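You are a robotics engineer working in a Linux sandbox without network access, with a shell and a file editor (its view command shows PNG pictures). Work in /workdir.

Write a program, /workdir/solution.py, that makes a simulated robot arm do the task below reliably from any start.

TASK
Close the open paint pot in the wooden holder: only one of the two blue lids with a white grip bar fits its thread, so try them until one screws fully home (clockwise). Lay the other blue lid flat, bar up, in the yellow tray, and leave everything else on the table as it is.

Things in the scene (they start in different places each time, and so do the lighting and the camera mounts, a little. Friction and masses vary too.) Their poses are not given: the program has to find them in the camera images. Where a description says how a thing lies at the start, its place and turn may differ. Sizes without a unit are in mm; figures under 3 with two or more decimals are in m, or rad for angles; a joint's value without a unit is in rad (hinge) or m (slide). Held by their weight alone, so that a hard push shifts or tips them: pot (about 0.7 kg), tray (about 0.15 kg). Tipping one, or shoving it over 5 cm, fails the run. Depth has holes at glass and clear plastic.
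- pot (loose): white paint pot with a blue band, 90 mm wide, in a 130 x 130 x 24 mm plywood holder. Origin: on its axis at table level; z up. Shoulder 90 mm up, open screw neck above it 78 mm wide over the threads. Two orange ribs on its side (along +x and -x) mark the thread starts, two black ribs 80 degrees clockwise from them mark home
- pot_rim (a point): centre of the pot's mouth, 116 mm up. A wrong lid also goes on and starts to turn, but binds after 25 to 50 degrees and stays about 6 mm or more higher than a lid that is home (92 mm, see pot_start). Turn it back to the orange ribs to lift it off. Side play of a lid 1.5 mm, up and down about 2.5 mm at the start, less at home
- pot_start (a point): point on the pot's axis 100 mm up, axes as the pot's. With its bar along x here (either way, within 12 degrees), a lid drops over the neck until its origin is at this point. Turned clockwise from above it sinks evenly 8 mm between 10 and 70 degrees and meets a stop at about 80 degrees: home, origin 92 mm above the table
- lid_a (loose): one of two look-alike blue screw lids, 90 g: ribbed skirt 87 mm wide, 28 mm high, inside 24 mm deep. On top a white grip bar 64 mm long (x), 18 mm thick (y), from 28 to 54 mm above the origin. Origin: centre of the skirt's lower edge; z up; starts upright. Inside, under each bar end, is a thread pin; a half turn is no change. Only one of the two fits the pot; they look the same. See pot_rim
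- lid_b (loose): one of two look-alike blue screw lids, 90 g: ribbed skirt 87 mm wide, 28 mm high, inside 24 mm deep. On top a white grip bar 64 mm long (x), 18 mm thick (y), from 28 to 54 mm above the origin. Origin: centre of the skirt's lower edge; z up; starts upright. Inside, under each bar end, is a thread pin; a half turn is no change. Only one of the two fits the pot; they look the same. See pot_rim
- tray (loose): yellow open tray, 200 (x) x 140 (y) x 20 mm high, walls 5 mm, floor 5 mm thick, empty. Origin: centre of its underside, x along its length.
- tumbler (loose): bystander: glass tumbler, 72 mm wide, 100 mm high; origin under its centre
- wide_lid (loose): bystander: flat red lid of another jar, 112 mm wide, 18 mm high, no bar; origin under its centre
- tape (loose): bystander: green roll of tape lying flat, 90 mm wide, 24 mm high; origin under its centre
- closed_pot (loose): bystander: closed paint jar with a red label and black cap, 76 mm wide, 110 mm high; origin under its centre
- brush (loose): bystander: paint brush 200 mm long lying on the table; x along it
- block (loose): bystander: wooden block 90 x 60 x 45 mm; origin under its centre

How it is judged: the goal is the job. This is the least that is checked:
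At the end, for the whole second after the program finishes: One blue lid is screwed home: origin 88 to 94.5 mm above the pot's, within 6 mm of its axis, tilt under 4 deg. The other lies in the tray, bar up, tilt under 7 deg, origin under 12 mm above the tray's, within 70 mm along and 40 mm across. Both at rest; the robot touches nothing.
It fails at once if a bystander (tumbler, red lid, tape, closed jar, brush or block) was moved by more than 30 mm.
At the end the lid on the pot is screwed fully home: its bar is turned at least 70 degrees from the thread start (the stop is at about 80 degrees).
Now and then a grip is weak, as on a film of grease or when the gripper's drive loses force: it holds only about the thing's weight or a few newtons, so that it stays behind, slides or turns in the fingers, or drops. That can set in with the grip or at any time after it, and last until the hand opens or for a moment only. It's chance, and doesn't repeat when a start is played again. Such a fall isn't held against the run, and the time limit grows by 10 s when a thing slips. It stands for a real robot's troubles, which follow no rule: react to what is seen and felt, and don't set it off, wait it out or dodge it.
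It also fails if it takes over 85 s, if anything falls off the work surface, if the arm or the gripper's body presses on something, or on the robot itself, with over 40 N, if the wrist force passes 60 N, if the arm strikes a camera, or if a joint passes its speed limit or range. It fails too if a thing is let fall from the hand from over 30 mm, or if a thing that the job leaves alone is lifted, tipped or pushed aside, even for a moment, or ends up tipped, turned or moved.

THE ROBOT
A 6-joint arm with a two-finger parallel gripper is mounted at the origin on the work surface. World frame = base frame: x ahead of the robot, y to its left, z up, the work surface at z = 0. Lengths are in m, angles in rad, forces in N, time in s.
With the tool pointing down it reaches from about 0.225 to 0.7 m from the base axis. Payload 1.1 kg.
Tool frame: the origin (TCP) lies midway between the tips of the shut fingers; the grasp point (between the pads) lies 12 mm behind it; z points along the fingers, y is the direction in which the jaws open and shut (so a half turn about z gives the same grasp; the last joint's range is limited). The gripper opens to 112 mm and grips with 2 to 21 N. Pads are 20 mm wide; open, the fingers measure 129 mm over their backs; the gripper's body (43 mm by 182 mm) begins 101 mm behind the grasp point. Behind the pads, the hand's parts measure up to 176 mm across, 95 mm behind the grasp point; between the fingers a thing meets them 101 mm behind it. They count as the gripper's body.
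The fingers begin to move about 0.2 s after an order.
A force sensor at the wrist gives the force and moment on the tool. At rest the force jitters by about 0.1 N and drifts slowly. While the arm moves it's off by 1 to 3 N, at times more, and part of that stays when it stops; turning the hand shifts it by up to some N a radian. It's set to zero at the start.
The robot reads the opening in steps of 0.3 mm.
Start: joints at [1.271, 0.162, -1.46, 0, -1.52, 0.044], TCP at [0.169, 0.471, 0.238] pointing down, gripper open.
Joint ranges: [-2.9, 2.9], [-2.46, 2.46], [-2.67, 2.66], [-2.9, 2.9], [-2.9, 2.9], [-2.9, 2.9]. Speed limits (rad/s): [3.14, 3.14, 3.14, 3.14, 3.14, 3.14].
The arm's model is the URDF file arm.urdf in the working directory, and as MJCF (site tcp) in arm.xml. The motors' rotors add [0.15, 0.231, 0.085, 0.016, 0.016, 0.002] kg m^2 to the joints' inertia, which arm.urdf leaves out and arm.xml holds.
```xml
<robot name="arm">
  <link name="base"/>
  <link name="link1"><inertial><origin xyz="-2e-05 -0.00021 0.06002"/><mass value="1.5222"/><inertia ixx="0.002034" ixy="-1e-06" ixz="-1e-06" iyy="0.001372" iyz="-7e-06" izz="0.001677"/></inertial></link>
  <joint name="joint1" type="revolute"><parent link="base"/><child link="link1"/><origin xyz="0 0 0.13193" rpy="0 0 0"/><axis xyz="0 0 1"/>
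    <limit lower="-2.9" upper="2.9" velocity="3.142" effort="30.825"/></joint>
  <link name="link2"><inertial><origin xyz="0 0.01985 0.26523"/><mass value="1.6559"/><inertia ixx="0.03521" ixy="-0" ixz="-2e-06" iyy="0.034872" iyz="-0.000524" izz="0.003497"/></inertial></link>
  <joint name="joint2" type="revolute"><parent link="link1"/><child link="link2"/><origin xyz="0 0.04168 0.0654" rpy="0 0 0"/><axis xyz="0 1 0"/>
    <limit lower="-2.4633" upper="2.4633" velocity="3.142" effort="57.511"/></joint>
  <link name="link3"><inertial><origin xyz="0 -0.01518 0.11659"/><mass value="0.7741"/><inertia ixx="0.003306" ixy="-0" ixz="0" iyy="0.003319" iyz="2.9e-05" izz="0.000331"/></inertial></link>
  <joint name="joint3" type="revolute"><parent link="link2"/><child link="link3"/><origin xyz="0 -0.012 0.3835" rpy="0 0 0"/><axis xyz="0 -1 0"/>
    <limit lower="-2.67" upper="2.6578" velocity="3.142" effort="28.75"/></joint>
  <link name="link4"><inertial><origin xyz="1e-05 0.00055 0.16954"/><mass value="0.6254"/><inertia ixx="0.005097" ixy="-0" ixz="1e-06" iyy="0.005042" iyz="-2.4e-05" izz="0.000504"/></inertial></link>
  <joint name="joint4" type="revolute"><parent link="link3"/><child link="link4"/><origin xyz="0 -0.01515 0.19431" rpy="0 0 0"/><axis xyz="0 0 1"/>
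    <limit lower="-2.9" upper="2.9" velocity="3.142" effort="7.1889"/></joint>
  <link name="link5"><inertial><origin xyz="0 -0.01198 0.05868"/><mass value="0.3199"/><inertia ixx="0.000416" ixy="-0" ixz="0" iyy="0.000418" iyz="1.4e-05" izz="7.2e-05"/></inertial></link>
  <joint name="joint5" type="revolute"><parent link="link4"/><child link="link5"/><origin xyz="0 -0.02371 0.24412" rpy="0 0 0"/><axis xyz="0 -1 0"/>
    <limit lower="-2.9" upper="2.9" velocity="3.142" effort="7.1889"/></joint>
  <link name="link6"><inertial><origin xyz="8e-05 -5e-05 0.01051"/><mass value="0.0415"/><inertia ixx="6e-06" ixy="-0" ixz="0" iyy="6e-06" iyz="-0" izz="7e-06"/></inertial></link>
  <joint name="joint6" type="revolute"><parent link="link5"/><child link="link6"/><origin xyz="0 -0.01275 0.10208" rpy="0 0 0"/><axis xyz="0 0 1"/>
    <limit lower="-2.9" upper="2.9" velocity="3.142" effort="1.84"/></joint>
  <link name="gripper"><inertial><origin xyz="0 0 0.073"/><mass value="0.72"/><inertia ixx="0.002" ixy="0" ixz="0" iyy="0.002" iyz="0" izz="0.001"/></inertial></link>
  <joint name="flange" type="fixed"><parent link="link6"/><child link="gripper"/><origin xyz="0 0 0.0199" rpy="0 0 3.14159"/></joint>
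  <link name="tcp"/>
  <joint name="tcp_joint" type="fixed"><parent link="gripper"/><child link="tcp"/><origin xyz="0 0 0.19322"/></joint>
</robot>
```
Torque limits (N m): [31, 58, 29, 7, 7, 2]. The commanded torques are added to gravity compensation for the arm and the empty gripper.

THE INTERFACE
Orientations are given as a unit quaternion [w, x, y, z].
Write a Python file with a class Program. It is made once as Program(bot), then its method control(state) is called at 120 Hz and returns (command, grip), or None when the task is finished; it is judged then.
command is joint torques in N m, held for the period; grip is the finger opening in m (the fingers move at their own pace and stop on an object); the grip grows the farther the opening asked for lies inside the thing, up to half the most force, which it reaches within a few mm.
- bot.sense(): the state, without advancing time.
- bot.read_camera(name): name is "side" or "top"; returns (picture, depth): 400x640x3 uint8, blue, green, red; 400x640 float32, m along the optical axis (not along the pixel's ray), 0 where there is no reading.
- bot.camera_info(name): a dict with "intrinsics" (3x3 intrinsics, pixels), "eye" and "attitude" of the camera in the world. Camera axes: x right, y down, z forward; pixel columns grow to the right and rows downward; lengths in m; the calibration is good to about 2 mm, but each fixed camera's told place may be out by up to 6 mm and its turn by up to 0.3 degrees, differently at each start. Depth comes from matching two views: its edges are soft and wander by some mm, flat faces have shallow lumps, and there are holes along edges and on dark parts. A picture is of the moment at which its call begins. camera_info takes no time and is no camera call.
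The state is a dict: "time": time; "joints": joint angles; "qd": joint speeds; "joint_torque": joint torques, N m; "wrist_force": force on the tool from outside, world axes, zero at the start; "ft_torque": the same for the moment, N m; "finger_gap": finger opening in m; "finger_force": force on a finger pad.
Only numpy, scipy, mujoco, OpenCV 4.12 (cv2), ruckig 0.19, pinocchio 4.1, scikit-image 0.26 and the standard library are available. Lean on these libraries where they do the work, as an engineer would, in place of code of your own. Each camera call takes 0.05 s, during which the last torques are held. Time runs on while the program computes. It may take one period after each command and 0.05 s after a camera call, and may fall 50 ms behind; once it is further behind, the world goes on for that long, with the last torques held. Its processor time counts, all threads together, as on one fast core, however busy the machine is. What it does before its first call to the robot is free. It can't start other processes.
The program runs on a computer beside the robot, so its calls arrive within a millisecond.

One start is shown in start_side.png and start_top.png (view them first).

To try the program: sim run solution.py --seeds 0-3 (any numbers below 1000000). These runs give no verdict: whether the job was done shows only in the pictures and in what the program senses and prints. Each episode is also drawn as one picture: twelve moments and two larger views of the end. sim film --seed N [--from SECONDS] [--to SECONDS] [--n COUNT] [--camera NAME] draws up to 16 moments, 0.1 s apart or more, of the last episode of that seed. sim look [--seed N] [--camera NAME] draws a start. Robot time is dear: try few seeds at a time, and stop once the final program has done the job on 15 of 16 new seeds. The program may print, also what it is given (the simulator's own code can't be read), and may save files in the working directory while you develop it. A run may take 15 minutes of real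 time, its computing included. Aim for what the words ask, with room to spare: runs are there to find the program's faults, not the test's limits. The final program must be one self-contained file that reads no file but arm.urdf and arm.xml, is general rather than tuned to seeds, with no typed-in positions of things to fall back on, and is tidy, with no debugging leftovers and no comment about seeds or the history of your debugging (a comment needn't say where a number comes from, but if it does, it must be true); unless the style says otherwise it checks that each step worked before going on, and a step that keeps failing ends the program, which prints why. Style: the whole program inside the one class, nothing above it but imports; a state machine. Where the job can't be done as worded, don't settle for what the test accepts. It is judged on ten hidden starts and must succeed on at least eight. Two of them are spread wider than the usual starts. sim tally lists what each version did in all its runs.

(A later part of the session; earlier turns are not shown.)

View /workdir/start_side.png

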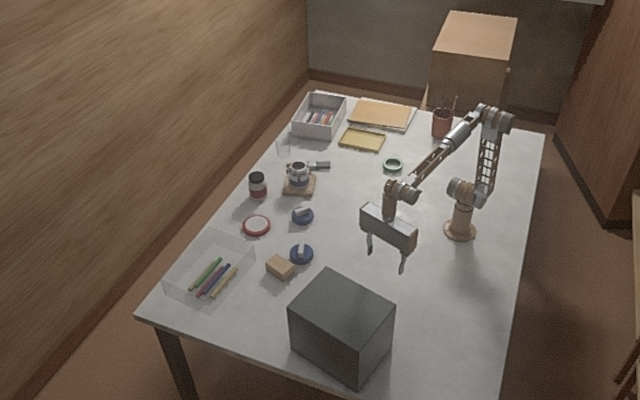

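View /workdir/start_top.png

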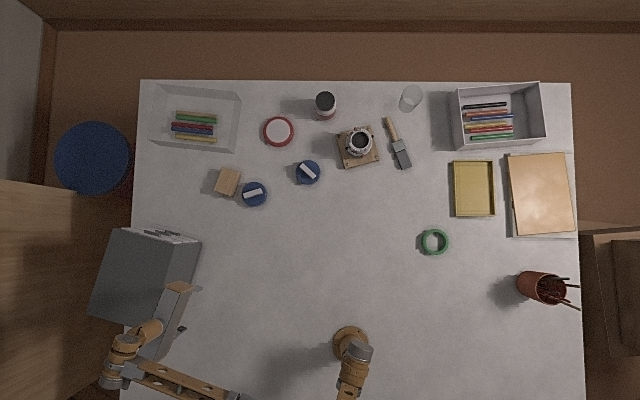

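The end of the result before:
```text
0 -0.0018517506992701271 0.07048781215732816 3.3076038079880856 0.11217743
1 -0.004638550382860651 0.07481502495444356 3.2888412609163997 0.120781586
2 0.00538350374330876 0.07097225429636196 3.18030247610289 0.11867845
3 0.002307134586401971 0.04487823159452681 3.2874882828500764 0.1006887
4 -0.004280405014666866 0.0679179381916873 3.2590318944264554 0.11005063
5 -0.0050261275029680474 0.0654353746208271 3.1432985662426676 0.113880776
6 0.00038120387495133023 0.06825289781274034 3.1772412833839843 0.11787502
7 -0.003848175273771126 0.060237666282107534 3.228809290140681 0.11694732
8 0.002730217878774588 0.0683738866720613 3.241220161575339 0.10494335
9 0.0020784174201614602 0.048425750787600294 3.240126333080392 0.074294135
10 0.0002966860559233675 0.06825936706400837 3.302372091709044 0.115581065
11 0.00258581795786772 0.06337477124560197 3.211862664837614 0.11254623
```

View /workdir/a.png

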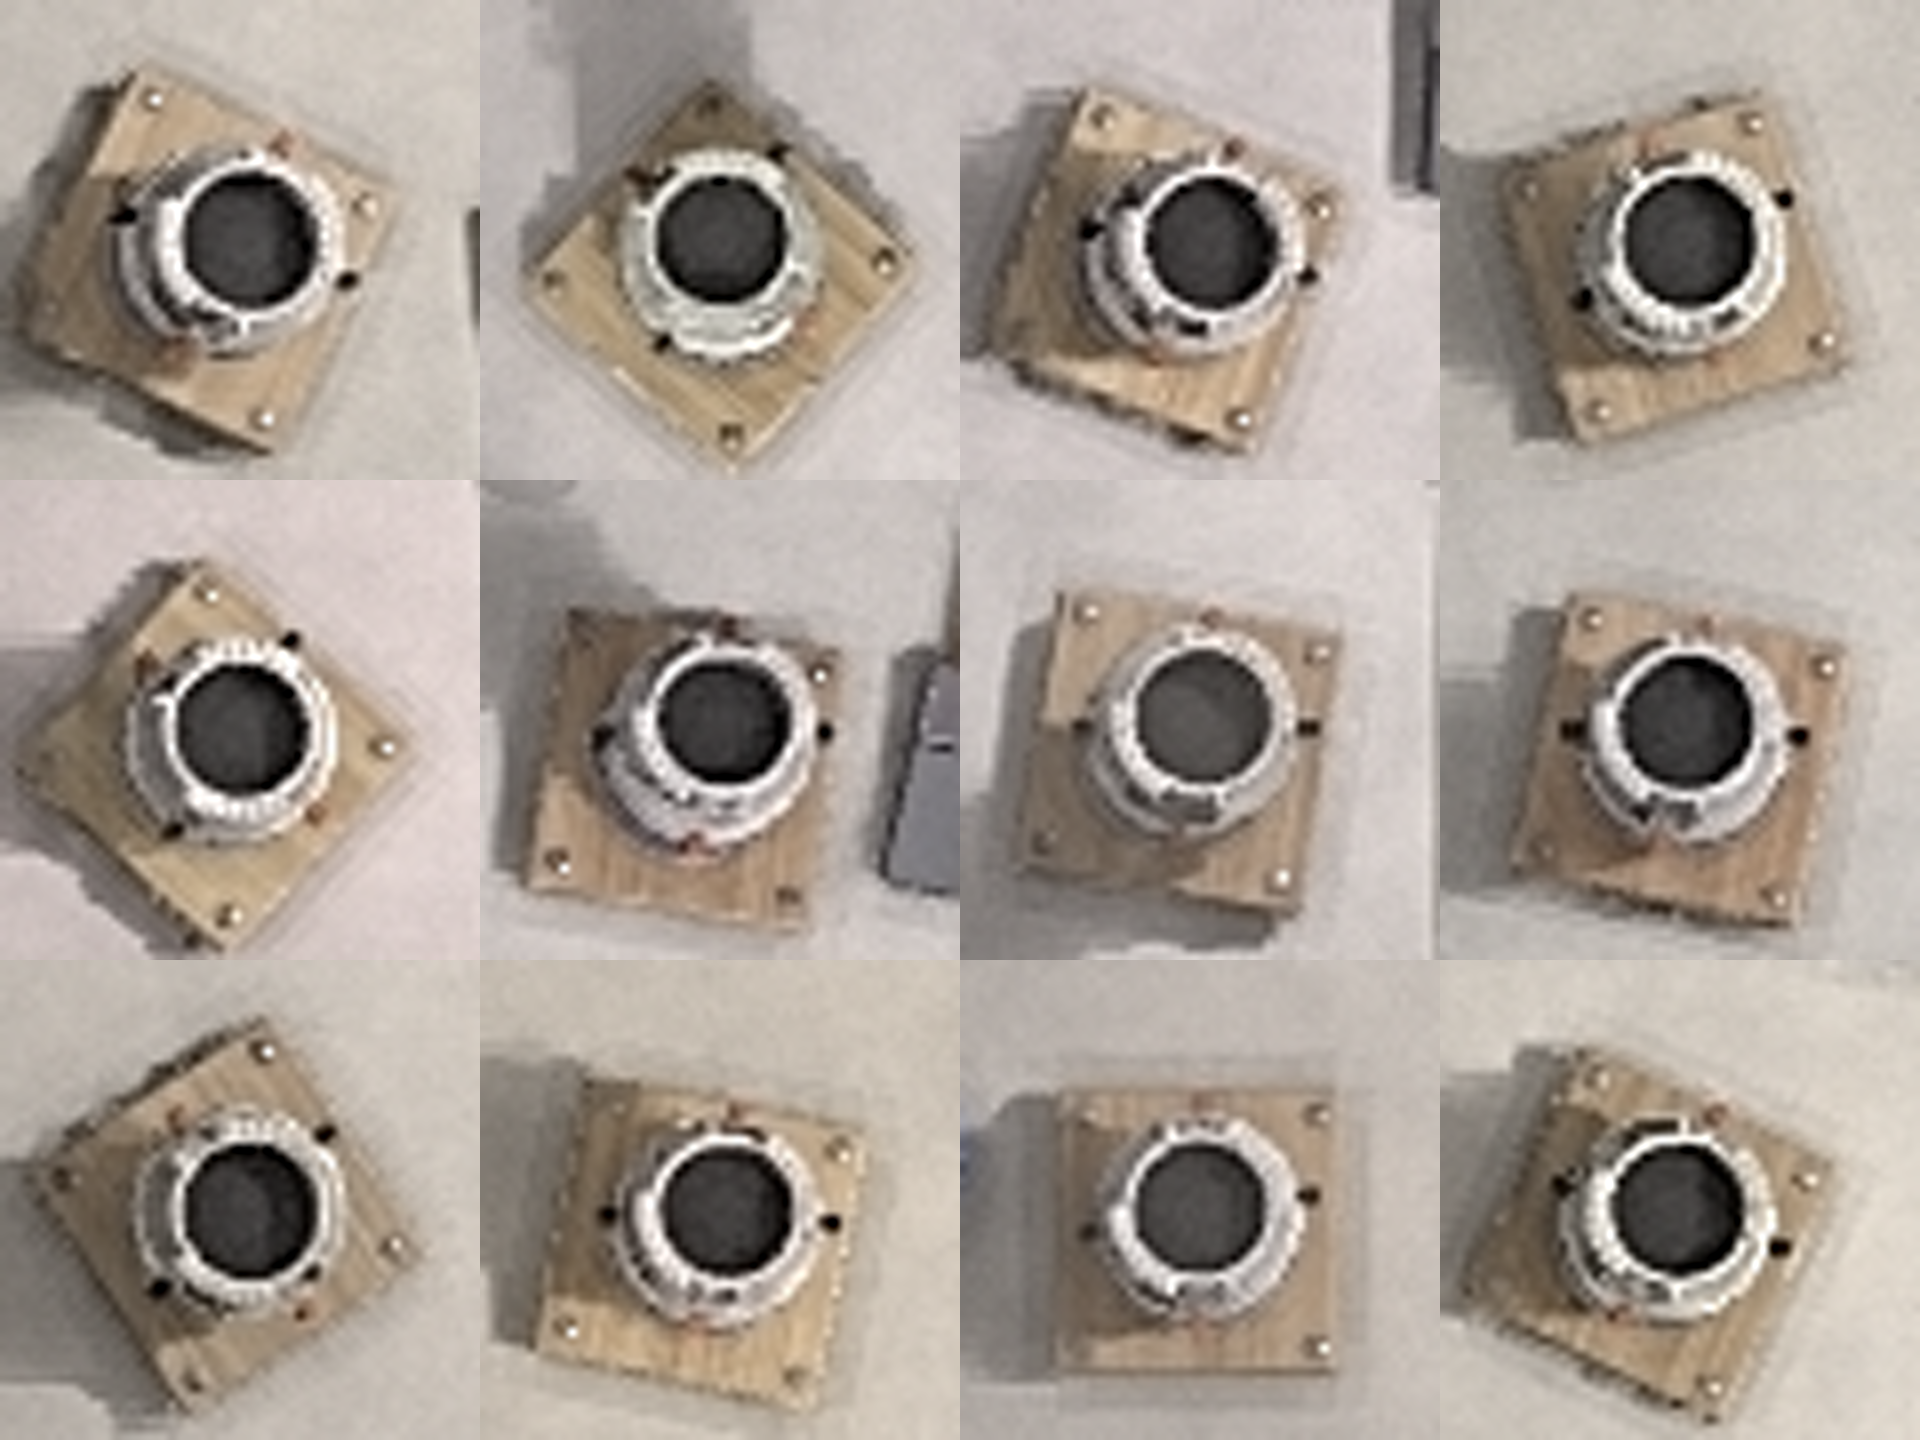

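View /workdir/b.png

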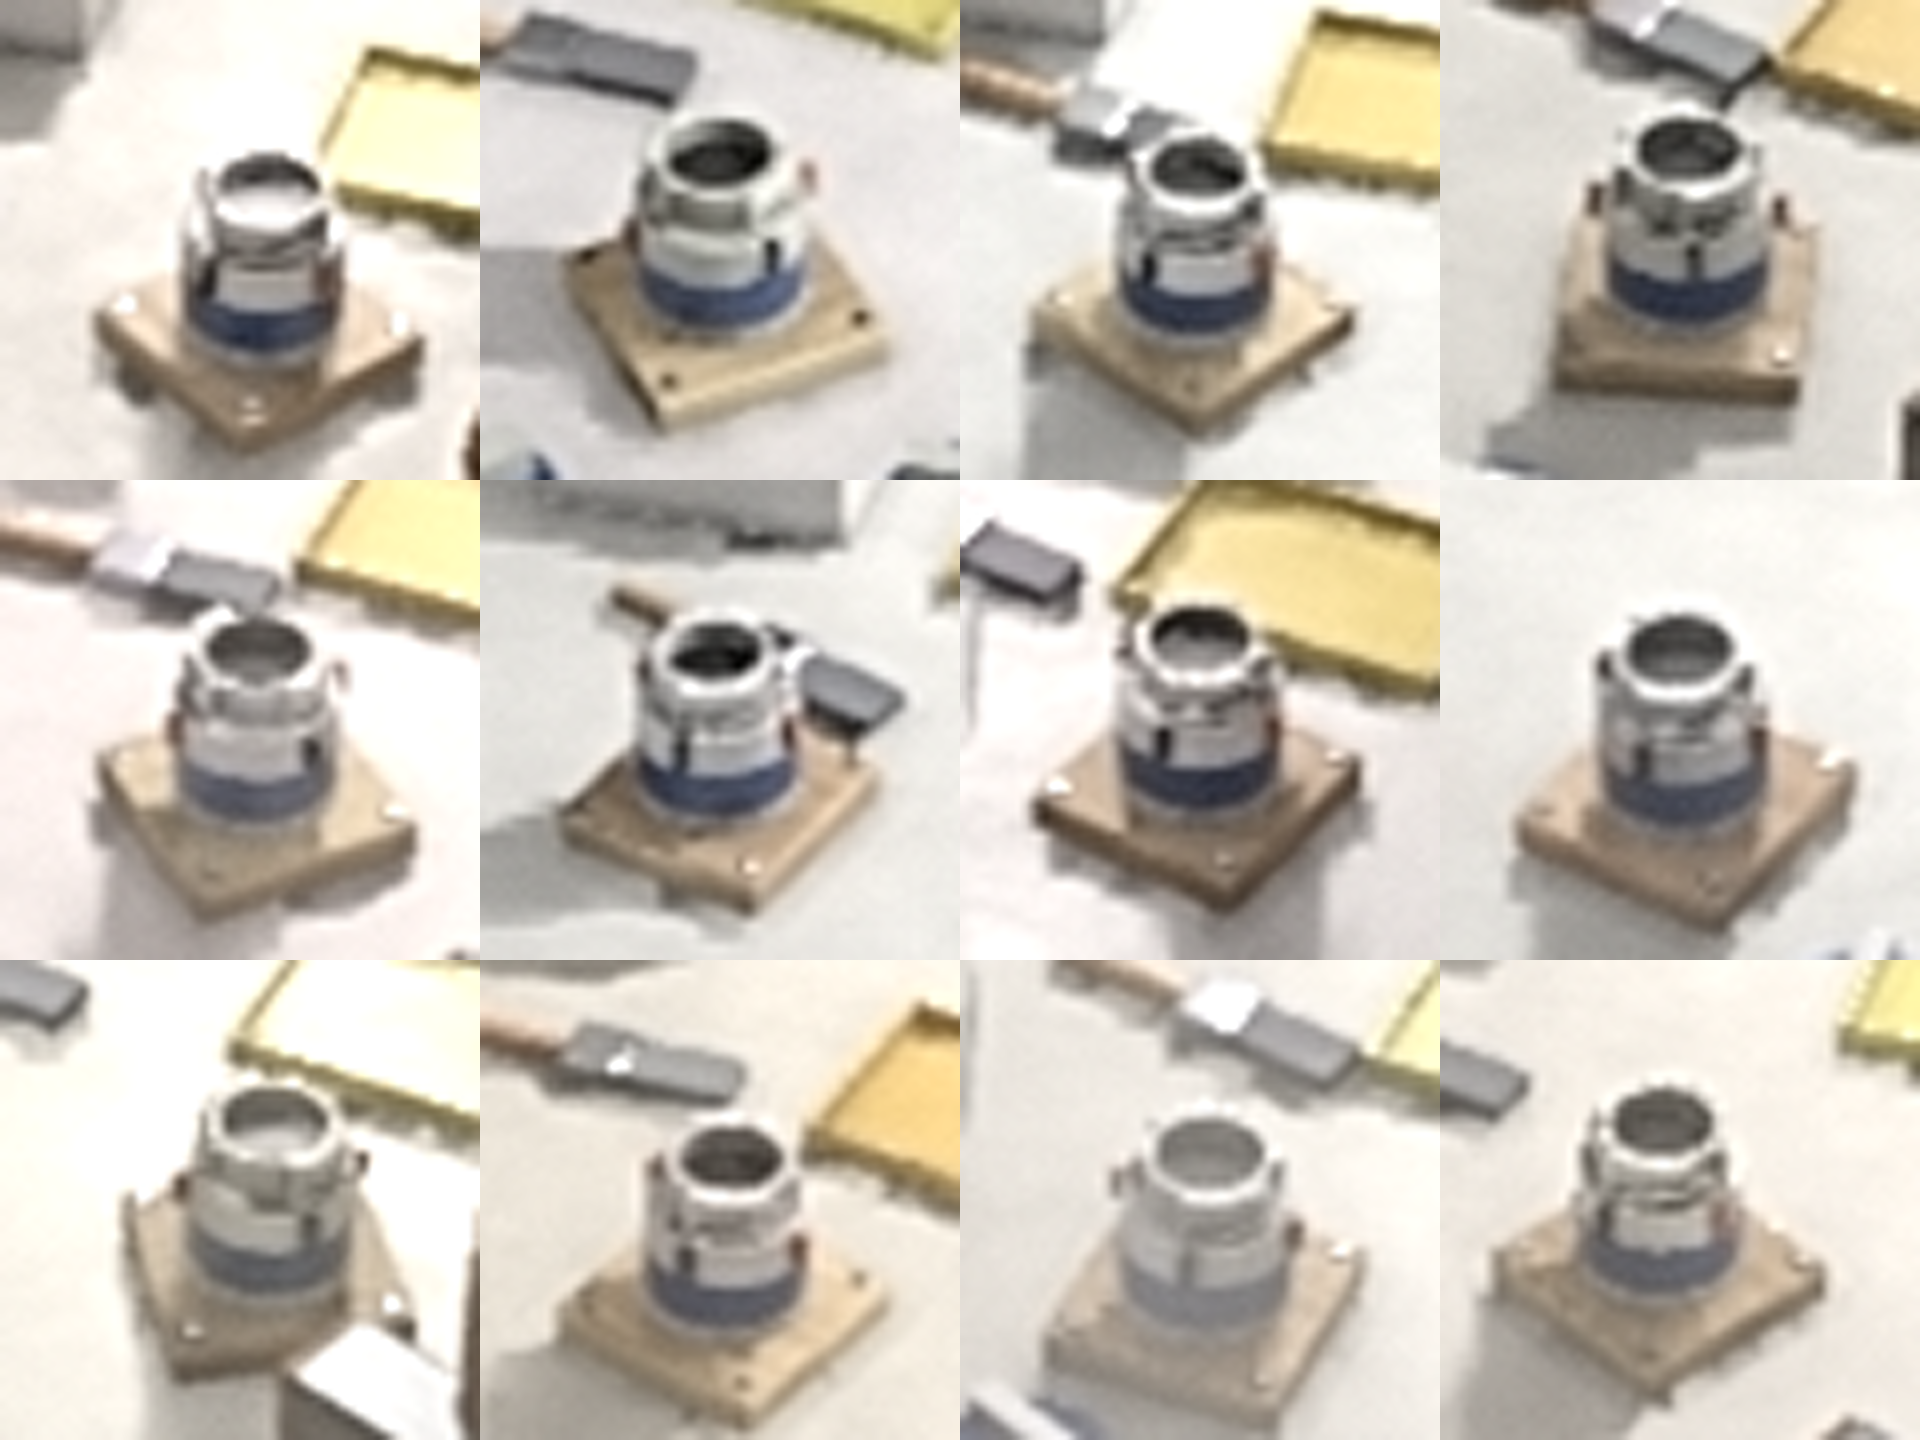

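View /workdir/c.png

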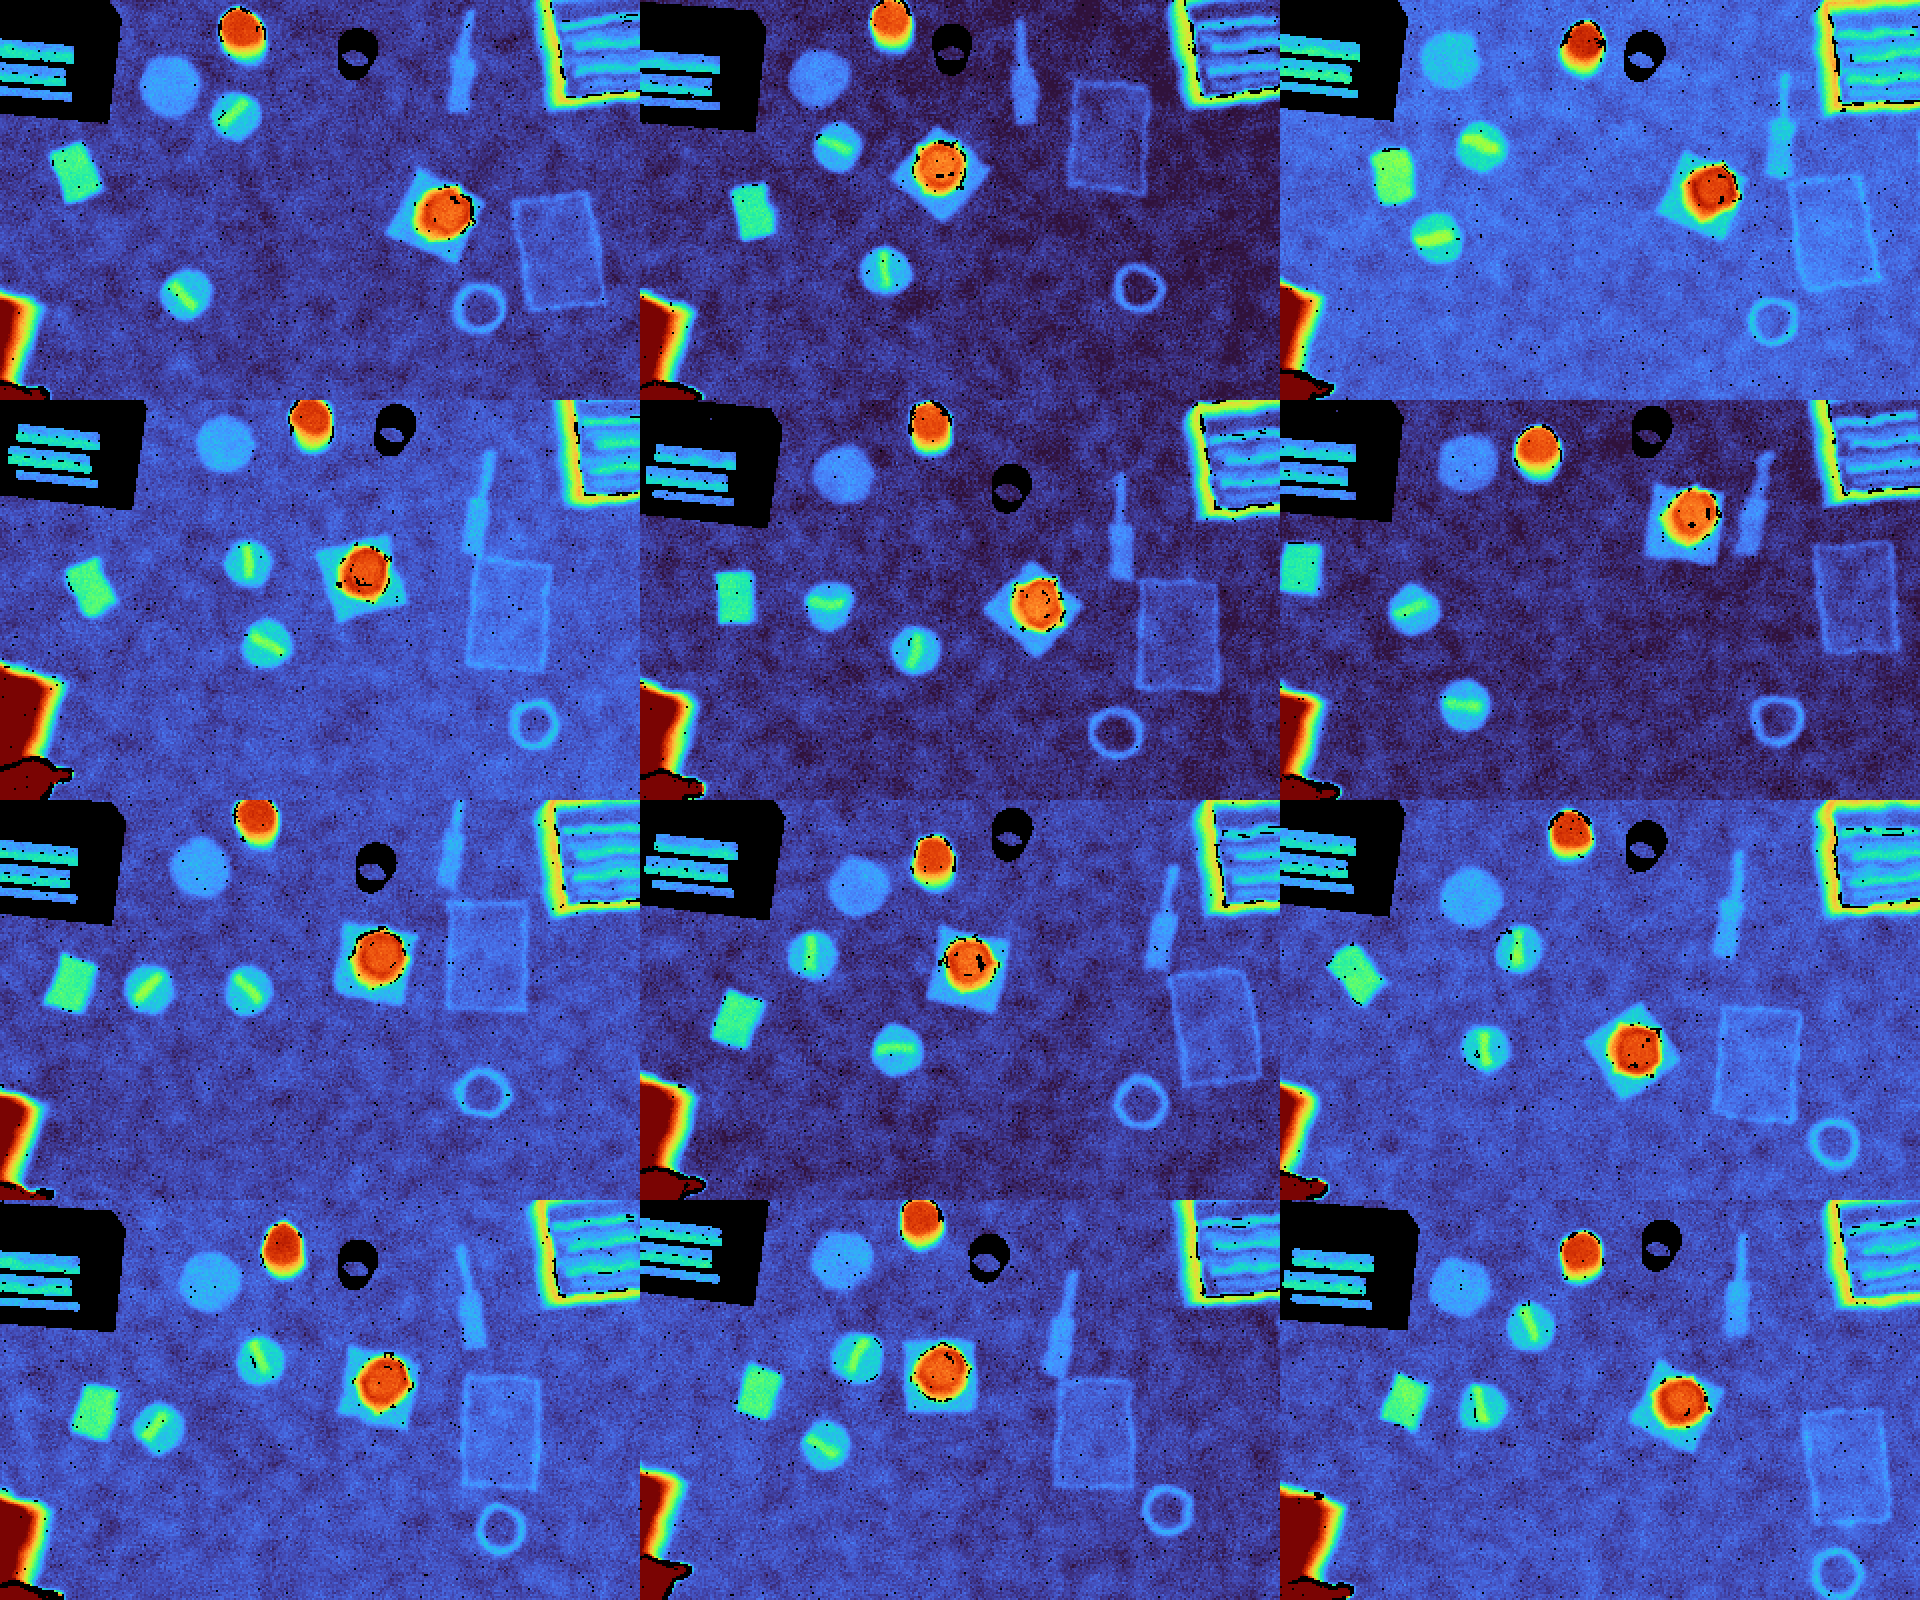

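View /workdir/a.png

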